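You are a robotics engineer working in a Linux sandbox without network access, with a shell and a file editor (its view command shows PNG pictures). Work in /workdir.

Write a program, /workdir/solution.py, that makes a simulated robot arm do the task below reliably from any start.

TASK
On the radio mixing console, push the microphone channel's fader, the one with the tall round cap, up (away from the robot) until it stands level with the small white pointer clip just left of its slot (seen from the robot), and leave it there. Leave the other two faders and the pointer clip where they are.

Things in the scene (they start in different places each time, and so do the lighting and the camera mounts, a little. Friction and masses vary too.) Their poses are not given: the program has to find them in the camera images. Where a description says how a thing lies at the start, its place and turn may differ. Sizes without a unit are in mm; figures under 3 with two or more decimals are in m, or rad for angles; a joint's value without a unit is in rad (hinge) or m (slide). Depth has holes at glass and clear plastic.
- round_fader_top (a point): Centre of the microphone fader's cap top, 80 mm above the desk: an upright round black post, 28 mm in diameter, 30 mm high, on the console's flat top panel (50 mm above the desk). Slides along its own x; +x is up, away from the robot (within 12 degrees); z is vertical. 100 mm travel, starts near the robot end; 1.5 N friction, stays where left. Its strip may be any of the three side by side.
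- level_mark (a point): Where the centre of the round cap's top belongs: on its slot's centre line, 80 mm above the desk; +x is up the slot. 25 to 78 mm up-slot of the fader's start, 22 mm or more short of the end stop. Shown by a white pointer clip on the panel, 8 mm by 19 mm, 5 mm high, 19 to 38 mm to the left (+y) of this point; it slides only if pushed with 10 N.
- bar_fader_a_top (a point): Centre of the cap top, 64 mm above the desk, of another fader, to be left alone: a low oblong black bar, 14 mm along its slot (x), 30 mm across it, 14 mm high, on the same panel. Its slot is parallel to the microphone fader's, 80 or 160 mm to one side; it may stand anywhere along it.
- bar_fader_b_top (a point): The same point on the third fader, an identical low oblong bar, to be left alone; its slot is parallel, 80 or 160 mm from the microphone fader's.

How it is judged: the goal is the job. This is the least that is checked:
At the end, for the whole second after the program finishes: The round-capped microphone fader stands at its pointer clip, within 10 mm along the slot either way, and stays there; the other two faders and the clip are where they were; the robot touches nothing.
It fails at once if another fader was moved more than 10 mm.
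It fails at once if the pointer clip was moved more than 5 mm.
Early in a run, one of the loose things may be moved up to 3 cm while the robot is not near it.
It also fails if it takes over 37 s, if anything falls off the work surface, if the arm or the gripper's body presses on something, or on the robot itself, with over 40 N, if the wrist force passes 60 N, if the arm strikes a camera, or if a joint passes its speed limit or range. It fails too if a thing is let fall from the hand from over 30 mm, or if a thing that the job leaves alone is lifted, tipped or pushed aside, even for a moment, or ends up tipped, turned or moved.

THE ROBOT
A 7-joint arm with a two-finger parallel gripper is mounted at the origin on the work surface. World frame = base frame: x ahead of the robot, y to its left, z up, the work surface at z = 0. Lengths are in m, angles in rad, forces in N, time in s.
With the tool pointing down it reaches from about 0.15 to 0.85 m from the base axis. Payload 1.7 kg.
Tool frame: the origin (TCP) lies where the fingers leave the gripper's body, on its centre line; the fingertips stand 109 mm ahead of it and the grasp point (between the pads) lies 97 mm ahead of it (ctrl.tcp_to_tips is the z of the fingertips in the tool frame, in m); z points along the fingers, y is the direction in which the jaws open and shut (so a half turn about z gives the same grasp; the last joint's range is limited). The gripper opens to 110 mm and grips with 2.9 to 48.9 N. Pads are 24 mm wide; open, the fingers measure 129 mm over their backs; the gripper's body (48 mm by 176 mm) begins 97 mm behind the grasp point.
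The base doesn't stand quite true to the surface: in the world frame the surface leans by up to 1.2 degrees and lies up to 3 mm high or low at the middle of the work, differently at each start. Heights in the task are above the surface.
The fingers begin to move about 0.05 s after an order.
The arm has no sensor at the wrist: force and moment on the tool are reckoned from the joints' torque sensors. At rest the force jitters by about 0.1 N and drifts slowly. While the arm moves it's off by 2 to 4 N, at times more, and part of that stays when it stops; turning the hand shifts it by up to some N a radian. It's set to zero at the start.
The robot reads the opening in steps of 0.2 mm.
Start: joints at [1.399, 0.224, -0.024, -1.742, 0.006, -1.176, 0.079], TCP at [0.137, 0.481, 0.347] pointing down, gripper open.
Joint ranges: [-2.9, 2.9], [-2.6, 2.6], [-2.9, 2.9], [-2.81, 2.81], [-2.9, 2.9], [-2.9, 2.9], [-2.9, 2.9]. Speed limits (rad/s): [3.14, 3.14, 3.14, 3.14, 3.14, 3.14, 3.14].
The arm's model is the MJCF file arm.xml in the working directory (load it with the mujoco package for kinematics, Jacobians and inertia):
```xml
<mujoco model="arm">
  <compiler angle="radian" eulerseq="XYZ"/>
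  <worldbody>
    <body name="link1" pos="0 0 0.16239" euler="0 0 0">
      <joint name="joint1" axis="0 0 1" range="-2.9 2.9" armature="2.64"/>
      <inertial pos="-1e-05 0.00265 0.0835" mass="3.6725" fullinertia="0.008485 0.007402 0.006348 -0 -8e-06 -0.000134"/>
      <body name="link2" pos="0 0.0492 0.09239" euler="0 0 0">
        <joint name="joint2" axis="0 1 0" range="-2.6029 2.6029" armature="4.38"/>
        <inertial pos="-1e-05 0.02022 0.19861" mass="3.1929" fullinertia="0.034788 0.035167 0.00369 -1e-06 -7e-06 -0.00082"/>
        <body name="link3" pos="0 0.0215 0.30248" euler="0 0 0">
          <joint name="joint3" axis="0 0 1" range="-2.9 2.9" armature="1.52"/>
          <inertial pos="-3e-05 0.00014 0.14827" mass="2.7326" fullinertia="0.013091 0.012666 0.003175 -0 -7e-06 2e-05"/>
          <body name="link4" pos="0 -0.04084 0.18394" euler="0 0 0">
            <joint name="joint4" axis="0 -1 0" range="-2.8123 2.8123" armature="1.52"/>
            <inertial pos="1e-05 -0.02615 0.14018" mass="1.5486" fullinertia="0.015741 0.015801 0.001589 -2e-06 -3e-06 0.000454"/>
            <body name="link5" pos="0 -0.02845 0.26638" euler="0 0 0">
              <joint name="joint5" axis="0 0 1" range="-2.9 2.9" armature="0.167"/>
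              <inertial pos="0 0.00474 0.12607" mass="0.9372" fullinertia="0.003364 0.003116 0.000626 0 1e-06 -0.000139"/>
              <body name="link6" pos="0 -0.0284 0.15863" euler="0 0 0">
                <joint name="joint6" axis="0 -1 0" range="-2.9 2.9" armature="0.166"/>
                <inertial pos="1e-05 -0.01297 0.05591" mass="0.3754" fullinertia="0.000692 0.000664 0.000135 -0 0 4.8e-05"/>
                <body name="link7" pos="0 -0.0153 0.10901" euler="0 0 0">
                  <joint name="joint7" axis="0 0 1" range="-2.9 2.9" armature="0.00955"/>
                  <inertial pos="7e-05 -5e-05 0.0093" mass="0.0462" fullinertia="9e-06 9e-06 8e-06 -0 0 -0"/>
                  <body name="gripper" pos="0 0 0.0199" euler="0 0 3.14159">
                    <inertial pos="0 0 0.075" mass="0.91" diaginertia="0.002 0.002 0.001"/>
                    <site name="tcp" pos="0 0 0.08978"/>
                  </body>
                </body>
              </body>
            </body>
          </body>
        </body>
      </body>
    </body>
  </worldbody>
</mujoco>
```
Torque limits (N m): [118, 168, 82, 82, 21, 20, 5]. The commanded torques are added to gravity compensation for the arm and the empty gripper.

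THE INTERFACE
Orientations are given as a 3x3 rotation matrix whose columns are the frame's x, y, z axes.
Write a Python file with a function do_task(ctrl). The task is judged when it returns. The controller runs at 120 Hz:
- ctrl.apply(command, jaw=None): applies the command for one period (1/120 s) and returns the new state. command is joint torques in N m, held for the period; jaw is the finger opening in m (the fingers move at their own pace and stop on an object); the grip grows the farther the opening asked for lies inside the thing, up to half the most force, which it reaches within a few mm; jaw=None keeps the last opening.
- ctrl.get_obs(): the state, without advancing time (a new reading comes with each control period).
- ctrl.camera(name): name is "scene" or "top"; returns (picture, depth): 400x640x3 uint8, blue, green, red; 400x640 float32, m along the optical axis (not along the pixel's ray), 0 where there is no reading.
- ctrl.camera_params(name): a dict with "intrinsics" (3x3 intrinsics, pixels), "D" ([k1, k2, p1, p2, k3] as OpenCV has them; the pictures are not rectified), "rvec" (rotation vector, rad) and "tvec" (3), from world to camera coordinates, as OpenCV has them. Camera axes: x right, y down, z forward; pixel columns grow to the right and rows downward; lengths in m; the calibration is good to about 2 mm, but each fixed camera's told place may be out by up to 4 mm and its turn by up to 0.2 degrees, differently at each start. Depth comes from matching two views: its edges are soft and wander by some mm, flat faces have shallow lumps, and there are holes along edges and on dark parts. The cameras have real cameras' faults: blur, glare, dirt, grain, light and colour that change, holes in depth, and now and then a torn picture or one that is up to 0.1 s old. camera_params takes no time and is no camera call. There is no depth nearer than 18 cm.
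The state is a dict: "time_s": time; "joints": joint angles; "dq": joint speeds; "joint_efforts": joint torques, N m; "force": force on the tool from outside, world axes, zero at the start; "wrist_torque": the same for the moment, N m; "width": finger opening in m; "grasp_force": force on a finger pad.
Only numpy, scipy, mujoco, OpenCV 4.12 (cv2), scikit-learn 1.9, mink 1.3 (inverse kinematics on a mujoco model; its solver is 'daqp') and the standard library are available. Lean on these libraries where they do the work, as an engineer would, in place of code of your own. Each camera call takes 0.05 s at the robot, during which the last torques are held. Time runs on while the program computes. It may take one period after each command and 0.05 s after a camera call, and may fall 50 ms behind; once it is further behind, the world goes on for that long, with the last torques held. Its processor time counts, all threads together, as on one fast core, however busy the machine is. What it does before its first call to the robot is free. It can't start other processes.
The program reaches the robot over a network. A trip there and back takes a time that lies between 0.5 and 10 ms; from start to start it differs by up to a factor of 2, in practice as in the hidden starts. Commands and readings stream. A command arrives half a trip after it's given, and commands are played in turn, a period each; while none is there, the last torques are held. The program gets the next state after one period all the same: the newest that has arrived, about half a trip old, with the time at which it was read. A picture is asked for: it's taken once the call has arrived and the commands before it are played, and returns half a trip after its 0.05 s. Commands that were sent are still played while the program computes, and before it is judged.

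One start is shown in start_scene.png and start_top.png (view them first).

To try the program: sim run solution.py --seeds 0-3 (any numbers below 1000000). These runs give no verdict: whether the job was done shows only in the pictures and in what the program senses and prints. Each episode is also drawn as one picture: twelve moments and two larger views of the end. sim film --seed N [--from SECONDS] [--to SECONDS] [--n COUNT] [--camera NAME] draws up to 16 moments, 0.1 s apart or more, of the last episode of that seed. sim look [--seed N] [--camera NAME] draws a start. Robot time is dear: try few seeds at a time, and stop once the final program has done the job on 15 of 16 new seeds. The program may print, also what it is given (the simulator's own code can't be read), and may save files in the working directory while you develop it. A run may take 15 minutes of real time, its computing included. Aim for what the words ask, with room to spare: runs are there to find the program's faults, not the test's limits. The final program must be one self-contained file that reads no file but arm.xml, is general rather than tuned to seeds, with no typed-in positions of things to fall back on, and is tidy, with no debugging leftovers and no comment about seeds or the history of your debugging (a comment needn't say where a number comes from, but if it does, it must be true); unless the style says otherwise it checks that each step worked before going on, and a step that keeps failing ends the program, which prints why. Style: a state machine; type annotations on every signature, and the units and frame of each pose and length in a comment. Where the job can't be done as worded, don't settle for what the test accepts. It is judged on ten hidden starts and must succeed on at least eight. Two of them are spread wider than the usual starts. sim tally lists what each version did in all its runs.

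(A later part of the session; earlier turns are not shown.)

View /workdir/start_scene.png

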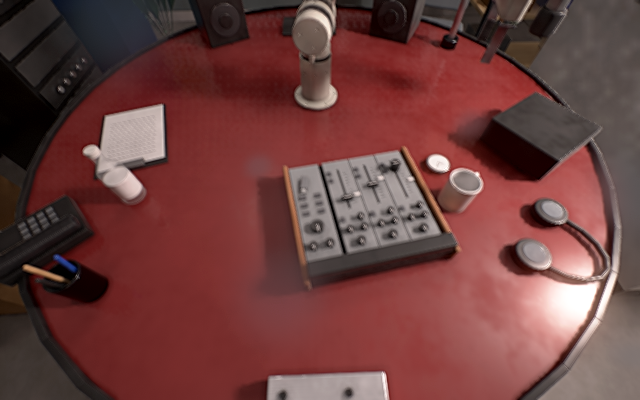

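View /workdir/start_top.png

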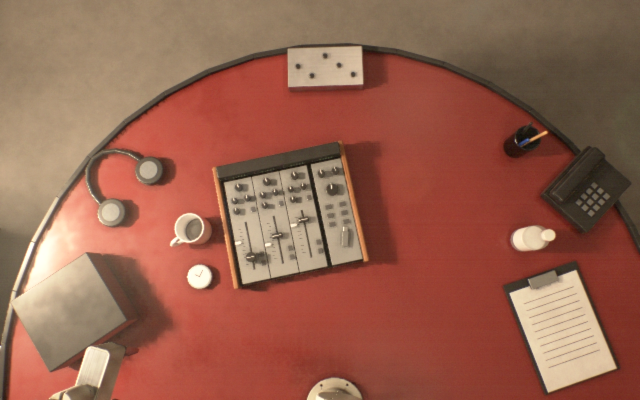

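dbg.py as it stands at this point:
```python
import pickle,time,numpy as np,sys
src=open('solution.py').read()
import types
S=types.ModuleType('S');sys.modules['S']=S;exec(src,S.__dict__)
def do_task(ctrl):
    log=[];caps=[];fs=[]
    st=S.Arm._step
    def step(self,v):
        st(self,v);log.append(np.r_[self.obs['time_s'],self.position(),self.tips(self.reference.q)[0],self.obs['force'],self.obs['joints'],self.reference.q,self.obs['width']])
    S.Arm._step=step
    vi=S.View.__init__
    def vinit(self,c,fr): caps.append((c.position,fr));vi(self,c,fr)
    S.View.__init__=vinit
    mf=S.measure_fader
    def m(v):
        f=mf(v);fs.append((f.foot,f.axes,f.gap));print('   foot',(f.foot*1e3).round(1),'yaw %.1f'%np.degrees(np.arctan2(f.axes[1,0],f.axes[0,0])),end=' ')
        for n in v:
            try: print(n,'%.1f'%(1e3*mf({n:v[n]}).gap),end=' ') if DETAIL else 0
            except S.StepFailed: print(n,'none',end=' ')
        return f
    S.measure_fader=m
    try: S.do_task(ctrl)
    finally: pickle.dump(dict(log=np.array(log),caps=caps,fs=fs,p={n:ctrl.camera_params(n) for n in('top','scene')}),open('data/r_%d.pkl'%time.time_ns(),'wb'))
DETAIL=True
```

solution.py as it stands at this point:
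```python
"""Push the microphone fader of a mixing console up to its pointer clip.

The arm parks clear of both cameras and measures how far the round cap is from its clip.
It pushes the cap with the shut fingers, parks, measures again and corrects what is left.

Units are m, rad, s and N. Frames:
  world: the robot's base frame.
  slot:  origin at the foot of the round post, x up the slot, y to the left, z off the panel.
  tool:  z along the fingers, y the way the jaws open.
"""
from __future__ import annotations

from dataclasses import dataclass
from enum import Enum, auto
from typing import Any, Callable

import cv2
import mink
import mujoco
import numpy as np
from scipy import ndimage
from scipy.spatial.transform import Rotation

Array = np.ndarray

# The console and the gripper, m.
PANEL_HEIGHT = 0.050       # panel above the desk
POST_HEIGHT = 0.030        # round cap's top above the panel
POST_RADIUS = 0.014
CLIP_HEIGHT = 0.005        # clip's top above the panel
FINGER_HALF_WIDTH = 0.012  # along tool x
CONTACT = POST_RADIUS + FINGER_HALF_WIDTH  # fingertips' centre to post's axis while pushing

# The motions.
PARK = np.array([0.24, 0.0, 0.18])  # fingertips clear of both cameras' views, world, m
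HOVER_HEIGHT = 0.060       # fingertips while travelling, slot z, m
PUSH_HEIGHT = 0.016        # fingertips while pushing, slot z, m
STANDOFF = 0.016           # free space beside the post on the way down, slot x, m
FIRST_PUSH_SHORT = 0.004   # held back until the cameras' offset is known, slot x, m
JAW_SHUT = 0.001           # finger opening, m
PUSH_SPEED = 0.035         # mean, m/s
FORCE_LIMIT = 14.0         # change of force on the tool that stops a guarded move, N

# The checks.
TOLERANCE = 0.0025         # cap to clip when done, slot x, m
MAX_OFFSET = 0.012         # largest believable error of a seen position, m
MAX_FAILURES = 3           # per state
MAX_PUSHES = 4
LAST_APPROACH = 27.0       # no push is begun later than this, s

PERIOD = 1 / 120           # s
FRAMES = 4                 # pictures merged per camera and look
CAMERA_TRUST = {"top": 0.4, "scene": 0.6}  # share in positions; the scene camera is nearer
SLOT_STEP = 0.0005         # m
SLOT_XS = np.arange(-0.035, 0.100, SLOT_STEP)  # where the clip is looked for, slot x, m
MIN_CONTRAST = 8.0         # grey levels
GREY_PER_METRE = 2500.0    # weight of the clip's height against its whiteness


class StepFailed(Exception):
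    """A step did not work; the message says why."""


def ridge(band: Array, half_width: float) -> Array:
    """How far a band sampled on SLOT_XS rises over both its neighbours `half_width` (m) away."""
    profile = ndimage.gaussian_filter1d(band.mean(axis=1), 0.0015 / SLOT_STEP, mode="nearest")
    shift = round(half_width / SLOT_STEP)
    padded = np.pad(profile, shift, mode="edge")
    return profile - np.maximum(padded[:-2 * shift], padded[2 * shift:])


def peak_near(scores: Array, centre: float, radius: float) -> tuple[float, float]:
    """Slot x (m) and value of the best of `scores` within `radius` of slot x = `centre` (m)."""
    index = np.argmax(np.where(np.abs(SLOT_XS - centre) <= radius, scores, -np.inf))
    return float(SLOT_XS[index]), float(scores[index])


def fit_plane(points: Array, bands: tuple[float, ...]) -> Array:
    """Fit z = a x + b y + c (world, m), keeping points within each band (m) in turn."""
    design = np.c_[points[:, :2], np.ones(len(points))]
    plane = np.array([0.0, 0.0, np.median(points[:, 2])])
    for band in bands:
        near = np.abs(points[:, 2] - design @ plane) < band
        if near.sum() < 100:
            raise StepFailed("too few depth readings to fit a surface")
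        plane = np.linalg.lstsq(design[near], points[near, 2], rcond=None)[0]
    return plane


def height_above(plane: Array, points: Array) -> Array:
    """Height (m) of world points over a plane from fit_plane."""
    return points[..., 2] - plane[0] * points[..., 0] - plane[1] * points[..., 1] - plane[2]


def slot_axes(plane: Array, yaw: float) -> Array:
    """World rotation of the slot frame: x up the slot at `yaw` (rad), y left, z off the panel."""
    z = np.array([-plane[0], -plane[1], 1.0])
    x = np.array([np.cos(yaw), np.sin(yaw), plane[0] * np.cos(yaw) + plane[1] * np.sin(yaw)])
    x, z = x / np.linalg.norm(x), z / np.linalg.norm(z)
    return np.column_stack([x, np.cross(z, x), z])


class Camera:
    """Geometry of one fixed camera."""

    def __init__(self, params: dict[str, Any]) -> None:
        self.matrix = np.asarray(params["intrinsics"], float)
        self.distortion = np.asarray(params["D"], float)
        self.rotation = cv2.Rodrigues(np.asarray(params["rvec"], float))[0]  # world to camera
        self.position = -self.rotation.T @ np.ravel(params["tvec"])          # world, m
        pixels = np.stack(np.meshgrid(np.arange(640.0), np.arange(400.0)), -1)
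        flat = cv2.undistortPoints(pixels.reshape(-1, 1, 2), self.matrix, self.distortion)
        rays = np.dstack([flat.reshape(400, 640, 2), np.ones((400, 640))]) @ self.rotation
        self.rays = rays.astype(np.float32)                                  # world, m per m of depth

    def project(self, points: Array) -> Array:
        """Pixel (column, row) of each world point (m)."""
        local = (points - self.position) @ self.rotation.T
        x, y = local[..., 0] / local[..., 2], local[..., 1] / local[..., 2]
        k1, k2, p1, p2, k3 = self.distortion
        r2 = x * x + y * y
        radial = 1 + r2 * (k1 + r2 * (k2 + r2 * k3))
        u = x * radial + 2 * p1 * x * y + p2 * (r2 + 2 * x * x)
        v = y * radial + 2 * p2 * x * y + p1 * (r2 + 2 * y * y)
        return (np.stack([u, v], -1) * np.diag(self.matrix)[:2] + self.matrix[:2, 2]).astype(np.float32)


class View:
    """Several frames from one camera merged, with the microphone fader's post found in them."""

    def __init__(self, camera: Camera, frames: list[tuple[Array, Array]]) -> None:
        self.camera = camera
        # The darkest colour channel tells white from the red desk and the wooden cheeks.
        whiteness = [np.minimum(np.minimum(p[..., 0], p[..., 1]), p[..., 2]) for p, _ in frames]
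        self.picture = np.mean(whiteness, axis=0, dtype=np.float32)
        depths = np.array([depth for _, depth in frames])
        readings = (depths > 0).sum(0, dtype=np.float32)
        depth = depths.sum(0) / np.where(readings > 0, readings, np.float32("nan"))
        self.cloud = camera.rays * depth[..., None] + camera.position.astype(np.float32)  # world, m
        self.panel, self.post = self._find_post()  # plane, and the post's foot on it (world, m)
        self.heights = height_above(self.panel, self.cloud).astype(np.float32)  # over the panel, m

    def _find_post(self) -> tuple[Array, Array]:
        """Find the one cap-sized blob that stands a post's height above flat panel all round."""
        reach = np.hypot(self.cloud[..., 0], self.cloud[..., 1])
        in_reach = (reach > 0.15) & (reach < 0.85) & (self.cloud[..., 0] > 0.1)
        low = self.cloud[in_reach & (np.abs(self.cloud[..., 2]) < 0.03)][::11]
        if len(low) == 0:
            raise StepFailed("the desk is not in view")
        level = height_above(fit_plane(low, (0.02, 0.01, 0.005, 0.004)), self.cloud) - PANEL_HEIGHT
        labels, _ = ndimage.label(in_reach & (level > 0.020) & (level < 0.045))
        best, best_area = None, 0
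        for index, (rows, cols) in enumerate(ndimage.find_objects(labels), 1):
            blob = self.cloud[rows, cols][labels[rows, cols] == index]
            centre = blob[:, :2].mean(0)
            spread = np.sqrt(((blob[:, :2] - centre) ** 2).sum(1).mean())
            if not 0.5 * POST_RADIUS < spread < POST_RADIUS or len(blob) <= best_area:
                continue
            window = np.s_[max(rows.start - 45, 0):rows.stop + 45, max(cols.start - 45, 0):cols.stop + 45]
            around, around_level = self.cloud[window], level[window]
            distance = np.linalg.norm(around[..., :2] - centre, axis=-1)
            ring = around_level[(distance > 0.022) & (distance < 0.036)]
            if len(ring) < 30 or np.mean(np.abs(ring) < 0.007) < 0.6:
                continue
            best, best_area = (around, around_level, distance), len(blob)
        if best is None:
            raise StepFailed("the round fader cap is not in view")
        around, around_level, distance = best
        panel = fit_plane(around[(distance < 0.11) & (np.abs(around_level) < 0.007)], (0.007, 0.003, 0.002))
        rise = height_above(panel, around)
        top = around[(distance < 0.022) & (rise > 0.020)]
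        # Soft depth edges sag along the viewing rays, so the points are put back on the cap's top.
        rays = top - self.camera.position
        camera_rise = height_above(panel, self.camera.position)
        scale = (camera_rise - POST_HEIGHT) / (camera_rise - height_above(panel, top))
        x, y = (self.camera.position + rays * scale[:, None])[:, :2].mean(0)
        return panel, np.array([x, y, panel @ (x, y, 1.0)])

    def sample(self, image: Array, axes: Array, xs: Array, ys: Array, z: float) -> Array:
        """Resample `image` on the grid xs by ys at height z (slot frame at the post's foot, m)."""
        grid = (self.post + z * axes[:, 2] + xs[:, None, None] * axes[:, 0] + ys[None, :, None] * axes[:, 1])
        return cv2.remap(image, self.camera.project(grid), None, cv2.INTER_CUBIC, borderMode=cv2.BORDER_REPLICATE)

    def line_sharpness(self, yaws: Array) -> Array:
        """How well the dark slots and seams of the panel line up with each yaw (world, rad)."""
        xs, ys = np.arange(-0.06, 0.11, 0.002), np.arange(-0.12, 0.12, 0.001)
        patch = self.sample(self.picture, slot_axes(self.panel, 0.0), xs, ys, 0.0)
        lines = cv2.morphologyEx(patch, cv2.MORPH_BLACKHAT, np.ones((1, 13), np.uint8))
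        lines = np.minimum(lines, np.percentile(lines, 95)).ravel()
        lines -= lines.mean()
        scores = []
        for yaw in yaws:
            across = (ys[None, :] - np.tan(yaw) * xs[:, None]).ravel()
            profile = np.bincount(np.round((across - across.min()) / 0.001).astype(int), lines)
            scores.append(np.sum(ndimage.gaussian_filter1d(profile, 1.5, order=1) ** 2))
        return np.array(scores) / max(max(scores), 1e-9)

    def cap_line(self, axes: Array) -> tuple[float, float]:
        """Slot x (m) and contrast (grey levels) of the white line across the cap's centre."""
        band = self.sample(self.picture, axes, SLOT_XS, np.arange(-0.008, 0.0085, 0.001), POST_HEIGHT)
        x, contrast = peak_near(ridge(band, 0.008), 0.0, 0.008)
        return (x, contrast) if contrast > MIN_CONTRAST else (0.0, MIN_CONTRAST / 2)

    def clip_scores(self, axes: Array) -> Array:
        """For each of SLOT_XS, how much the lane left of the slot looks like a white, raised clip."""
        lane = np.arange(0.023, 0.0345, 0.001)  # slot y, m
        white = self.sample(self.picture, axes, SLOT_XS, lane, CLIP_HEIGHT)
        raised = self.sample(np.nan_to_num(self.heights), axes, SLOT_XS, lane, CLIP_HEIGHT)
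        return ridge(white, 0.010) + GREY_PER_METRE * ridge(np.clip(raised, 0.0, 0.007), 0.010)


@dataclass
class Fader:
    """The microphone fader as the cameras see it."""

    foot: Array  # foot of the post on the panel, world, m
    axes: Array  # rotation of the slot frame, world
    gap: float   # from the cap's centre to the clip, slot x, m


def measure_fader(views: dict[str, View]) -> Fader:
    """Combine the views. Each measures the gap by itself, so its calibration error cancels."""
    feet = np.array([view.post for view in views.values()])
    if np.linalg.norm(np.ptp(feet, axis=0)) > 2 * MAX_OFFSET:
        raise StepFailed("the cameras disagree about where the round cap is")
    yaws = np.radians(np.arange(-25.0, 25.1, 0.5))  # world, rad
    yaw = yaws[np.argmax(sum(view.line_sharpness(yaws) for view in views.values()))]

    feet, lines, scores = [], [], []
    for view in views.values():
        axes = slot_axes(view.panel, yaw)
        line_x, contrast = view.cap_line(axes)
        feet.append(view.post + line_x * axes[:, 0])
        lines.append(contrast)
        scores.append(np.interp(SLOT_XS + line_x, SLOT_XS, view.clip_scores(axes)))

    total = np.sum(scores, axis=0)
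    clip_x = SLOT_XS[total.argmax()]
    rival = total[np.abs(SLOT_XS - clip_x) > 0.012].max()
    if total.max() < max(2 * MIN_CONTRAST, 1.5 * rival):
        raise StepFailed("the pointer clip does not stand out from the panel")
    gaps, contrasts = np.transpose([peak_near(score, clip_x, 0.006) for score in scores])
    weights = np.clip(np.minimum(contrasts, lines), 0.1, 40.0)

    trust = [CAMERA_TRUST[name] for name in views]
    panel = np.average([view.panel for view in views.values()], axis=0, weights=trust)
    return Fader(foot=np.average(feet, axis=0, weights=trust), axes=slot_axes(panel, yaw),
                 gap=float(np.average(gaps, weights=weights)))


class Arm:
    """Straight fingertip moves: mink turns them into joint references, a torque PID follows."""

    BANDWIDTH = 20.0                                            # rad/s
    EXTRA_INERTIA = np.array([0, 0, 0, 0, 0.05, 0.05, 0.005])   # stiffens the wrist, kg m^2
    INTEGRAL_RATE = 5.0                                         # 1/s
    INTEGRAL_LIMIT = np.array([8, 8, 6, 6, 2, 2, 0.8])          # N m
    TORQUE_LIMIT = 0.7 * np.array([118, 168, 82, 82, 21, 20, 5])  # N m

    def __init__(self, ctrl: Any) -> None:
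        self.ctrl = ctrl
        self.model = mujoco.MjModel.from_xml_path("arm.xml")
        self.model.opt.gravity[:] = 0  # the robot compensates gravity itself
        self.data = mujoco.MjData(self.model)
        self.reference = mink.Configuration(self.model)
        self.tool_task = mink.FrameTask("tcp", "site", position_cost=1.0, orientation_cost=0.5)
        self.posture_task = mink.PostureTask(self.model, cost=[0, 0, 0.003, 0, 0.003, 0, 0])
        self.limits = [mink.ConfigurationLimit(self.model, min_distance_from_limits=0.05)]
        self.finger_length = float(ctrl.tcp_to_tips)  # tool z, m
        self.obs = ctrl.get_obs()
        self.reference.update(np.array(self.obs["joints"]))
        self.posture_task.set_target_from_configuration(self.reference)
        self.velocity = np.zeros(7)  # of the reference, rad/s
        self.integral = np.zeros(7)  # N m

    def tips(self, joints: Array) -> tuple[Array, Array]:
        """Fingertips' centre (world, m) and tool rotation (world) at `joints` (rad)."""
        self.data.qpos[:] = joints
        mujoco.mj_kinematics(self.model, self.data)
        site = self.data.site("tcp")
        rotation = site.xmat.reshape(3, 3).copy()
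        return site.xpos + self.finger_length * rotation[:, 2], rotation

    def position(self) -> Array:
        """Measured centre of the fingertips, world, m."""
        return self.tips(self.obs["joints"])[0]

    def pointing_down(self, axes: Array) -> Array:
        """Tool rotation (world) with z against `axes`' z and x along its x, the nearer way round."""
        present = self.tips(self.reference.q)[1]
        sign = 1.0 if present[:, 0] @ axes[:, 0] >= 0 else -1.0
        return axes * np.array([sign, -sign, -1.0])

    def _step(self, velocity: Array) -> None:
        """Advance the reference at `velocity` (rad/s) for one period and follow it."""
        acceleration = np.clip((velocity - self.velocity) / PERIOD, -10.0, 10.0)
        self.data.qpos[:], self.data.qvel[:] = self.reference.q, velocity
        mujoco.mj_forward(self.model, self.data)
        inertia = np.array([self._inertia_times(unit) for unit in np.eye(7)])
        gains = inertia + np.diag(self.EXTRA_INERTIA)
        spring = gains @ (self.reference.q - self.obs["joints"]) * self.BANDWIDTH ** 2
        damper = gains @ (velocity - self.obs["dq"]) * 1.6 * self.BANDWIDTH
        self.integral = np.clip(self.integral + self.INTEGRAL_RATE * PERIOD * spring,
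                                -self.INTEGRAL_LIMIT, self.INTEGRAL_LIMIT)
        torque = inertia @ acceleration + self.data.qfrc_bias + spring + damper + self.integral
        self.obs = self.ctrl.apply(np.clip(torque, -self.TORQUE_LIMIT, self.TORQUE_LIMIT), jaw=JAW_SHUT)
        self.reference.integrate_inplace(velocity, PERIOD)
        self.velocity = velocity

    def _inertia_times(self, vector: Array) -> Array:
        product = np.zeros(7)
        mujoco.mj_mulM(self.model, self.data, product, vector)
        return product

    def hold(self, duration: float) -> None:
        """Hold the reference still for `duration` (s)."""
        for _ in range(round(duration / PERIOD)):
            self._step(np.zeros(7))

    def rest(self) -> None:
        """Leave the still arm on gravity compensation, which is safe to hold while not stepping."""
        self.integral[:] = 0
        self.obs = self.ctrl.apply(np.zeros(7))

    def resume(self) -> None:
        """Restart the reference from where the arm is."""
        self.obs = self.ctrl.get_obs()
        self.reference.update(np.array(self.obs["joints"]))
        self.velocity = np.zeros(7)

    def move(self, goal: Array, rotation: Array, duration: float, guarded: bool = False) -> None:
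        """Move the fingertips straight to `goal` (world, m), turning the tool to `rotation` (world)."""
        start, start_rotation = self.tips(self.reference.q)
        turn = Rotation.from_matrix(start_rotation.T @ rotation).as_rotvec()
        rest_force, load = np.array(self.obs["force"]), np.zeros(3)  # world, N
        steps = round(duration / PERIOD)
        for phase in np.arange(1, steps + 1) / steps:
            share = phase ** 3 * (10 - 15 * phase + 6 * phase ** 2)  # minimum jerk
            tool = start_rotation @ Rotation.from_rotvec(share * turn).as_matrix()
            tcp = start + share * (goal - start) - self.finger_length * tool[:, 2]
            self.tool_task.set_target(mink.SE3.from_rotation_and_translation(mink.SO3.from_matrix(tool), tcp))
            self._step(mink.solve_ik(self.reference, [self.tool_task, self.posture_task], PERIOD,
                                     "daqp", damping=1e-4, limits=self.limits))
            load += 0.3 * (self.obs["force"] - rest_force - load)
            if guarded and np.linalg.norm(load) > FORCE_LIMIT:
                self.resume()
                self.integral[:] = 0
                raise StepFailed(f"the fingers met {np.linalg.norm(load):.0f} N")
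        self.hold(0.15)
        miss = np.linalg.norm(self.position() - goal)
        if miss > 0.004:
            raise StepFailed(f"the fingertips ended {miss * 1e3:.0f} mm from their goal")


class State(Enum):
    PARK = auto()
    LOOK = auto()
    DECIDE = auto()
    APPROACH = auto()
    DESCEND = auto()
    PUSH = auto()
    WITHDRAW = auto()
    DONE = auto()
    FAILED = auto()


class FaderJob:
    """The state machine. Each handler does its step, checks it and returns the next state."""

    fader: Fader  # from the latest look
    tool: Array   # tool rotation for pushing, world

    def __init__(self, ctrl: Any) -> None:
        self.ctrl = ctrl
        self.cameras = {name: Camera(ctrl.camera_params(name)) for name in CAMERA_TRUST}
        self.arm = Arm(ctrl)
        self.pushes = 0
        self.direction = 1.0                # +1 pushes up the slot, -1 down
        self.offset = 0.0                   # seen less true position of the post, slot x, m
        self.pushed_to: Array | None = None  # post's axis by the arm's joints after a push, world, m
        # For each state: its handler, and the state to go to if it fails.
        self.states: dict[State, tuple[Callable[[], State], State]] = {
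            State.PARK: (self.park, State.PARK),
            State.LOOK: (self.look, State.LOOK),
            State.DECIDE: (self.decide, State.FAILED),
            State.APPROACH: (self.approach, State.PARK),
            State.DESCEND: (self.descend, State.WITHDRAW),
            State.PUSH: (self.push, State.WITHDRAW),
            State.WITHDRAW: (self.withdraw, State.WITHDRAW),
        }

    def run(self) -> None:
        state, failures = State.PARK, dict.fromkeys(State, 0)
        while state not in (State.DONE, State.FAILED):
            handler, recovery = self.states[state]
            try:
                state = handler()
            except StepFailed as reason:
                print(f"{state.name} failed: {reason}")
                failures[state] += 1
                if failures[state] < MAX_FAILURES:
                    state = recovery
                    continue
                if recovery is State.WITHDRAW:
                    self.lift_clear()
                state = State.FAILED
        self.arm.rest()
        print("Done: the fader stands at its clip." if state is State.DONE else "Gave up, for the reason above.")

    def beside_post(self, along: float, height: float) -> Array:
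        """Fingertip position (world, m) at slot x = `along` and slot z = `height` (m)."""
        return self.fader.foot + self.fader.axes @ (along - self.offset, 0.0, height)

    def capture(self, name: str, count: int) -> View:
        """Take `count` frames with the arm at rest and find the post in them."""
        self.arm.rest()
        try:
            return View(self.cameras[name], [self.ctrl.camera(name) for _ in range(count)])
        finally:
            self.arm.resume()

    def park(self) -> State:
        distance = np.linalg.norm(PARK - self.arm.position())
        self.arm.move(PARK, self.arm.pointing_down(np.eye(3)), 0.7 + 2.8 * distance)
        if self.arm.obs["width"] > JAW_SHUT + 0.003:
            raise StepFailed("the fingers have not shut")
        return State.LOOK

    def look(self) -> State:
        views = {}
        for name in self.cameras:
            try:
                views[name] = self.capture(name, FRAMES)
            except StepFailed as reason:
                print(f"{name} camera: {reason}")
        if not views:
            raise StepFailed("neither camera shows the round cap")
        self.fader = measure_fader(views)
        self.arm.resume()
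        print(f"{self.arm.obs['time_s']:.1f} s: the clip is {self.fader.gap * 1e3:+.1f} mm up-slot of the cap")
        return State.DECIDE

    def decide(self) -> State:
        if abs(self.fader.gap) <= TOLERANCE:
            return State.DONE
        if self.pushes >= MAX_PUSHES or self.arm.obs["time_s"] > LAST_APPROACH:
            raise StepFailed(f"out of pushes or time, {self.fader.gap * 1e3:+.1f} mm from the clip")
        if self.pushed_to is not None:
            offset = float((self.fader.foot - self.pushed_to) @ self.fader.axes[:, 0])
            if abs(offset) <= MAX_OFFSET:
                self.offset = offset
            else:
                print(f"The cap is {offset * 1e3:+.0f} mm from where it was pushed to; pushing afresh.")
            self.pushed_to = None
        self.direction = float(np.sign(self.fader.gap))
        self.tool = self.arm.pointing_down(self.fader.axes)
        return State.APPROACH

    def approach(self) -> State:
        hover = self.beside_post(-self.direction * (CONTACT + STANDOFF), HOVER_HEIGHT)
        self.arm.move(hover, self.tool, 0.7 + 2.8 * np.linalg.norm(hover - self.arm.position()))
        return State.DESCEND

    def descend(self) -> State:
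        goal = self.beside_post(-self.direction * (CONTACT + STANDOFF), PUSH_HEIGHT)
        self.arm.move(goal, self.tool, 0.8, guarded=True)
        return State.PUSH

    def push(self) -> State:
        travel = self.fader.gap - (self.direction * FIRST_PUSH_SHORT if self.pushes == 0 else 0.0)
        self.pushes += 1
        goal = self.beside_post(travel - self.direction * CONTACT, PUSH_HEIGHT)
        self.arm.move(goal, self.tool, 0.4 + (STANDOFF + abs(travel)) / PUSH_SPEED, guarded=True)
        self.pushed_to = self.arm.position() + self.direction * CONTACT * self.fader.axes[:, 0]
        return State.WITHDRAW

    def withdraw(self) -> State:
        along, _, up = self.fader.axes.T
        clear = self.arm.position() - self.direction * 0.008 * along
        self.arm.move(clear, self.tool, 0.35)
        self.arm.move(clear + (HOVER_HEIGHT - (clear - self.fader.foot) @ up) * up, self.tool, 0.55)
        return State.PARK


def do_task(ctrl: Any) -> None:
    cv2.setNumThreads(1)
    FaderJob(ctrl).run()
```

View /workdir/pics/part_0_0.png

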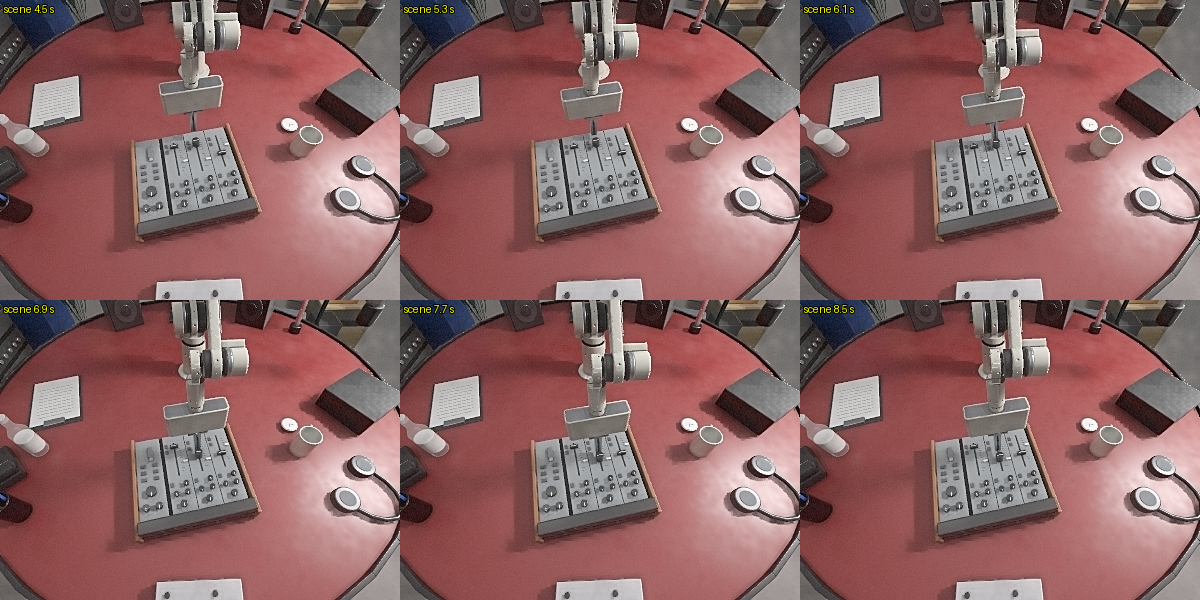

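```bash
cd /workdir; python -c "
import mujoco;print(mujoco.__version__,mujoco.mj_fullM.__doc__)"
python - <<'E'
s=open('solution.py').read()
def rep(a,b):
    global s
    assert s.count(a)==1,a
    s=s.replace(a,b)
rep("from dataclasses","from contextlib import suppress\nfrom dataclasses")
rep("                    self.lift_clear()\n","                    with suppress(StepFailed):\n                        self.withdraw()\n")
rep("    APPROACH = auto()\n","    APPROACH = auto()\n    CONFIRM = auto()\n")
rep("            State.DESCEND: (","            State.CONFIRM: (self.confirm, State.PARK),\n            State.DESCEND: (")
rep("""        return State.DESCEND

""","""        return State.CONFIRM

    def confirm(self) -> State:
        \"\"\"Before first going down, make sure that nothing was moved since the look.\"\"\"
        if not self.confirmed and self.direction > 0 and "scene" in self.views:
            self.confirmed = True
            shift = np.linalg.norm(self.capture("scene", 2).post - self.views["scene"].post)
            if shift > MAX_SHIFT:
                raise StepFailed(f"the round cap has moved {shift * 1e3:.0f} mm since the look")
        return State.DESCEND

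""")
rep("        self.fader = measure_fader(views)\n","        self.views, self.fader = views, measure_fader(views)\n")
rep("""    fader: Fader  # from the latest look
    tool: Array   # tool""","""    views: dict[str, View]  # from the latest look
    fader: Fader            # from the latest look
    tool: Array             # tool""")
rep("""        self.pushes = 0
        self.direction = 1.0                # +1 pushes up the slot, -1 down
        self.offset = 0.0                   #""","""        self.pushes = 0
        self.confirmed = False
        self.direction = 1.0                 # +1 pushes up the slot, -1 down
        self.offset = 0.0                    #""")
rep("MAX_FAILURES = 3 ","MAX_SHIFT = 0.004          # between two sightings of a post that stood still, m\nMAX_FAILURES = 3 ")
rep("LAST_APPROACH = 27.0","LAST_APPROACH = 25.5")
rep("JAW_SHUT = 0.001           # finger opening, m","JAW_SHUT = 0.004           # finger opening; the slit widens the pushing face, m")
rep("""        inertia = np.array([self._inertia_times(unit) for unit in np.eye(7)])
""","""        inertia = np.zeros((7, 7))
        for row, unit in zip(inertia, np.eye(7)):
            mujoco.mj_mulM(self.model, self.data, row, unit)
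""")
a=s.index("    def _inertia_times");b=s.index("    def hold(")
s=s[:a]+s[b:]
rep("        self.arm.resume()\n        print(f\"{self","        self.arm.resume()\n        print(f\"{self")
open('solution.py','w').write(s)
E
sim run dbg.py --seeds 1,4,8,9,11
```

```text
3.10.0 mj_fullM(m: mujoco._structs.MjModel, d: mujoco._structs.MjData, dst: typing.Annotated[numpy.typing.NDArray[numpy.float64], "[m, n]", "flags.writeable", "flags.c_contiguous"]) -> None

Convert sparse inertia matrix into full (i.e. dense) matrix.

seed 1: ran (23.82 s, 0.1 s of it while the program computed)
  peaks (forces smoothed over 0.04 s; joint_speed as a share of its limit): {'wrist_N': 2.67, 'joint_speed': 0.37}
  printed:
       foot [ 560.1 -146.3   48.4] yaw -4.0 top 40.5 scene 41.0 2.7 s: the clip is +40.8 mm up-slot of the cap
    CONFIRM failed: the round fader cap is not in view
       foot [ 560.1 -147.    48.4] yaw -4.0 top 40.0 scene 41.5 6.7 s: the clip is +40.8 mm up-slot of the cap
       foot [ 595.9 -149.4   47.7] yaw -4.0 top 5.0 scene 5.0 15.0 s: the clip is +5.0 mm up-slot of the cap
       foot [ 600.6 -150.5   47.6] yaw -4.0 top 0.0 scene 0.0 22.5 s: the clip is +0.0 mm up-slot of the cap
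    Done: the fader stands at its clip.
seed 4: ran (25.27 s, 0.15 s of it while the program computed)
  peaks (forces smoothed over 0.04 s; joint_speed as a share of its limit): {'wrist_N': 2.29, 'joint_speed': 0.37}
  printed:
       foot [595.1 176.6  52.4] yaw -9.5 top 56.0 scene 56.0 2.7 s: the clip is +56.3 mm up-slot of the cap
    CONFIRM failed: the round fader cap is not in view
       foot [595.1 176.5  52.5] yaw -9.5 top 56.0 scene 56.5 7.1 s: the clip is +56.2 mm up-slot of the cap
       foot [642.9 167.9  51.7] yaw -9.5 top 6.5 scene 8.0 16.1 s: the clip is +7.5 mm up-slot of the cap
       foot [649.5 166.4  51.7] yaw -9.5 top 1.0 scene 1.0 23.9 s: the clip is +1.0 mm up-slot of the cap
    Done: the fader stands at its clip.
seed 8: ran (16.14 s, 0.15 s of it while the program computed)
  peaks (forces smoothed over 0.04 s; joint_speed as a share of its limit): {'wrist_N': 2.46, 'joint_speed': 0.37}
  printed:
       foot [484.9 156.1  50.1] yaw 6.5 top 53.5 scene none 2.7 s: the clip is +53.1 mm up-slot of the cap
    CONFIRM failed: the round fader cap is not in view
       foot [484.7 156.3  50. ] yaw 6.5 top 53.0 scene 49.5 6.5 s: the clip is +52.7 mm up-slot of the cap
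       foot [534.9 161.   49.9] yaw 6.5 top 0.5 scene 0.5 14.8 s: the clip is +0.5 mm up-slot of the cap
    Done: the fader stands at its clip.
seed 9: ran (24.55 s, 0.05 s of it while the program computed)
  peaks (forces smoothed over 0.04 s; joint_speed as a share of its limit): {'wrist_N': 2.89, 'joint_speed': 0.37}
  printed:
       foot [ 515.7 -215.7   50.6] yaw 6.5 top 63.0 scene 63.0 2.7 s: the clip is +63.0 mm up-slot of the cap
    CONFIRM failed: the round fader cap is not in view
       foot [ 515.4 -215.3   50.7] yaw 6.5 top 63.0 scene 63.5 6.8 s: the clip is +63.2 mm up-slot of the cap
       foot [ 574.3 -208.    50. ] yaw 6.5 top 3.0 scene 4.0 15.7 s: the clip is +3.8 mm up-slot of the cap
       foot [ 578.4 -207.3   49.8] yaw 6.5 top -1.5 scene 0.5 23.2 s: the clip is -0.2 mm up-slot of the cap
    Done: the fader stands at its clip.
seed 11: ran (18.39 s, 0.13 s of it while the program computed)
  peaks (forces smoothed over 0.04 s; joint_speed as a share of its limit): {'wrist_N': 2.3, 'joint_speed': 0.37}
  printed:
       foot [415.5 136.2  44.6] yaw -10.5 top 31.0 scene 32.5 2.7 s: the clip is +31.7 mm up-slot of the cap
       foot [437.4 132.1  44.6] yaw -10.5 top 9.0 scene 10.0 10.1 s: the clip is +9.6 mm up-slot of the cap
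       foot [446.5 130.   44.7] yaw -10.5 top -0.5 scene 0.5 17.1 s: the clip is +0.1 mm up-slot of the cap
    Done: the fader stands at its clip.
seed 1 drawn, picture: /workdir/pics/film_22_1.png
seed 4 drawn, picture: /workdir/pics/film_22_4.png
seed 8 drawn, picture: /workdir/pics/film_22_8.png
seed 9 drawn, picture: /workdir/pics/film_22_9.png
seed 11 drawn, picture: /workdir/pics/film_22_11.png
5 run
```

```bash
cd /workdir; cat > tc.py <<'E'
import pickle,glob
from solution import *
row=[]
for f in sorted(glob.glob('data/r_*'))[1:]:
    d=pickle.load(open(f,'rb'));c=Camera(d['p']['scene']);v=View(c,d['caps'][1][1]);fr=d['caps'][2][1]
    u,w=c.project(v.post).astype(int);h=height_above(v.panel,c.rays*fr[0][1][...,None]+c.position)
    sl=np.s_[w-40:w+20,u-30:u+30]
    a=cv2.applyColorMap((h[sl]/.08*255).clip(0,255).astype(np.uint8),cv2.COLORMAP_TURBO)
    row.append(cv2.resize(np.vstack([fr[0][0][sl],a]),None,fx=5,fy=5,interpolation=0))
cv2.imwrite('all.png',np.hstack(row))
E
python tc.py
```

View /workdir/all.png

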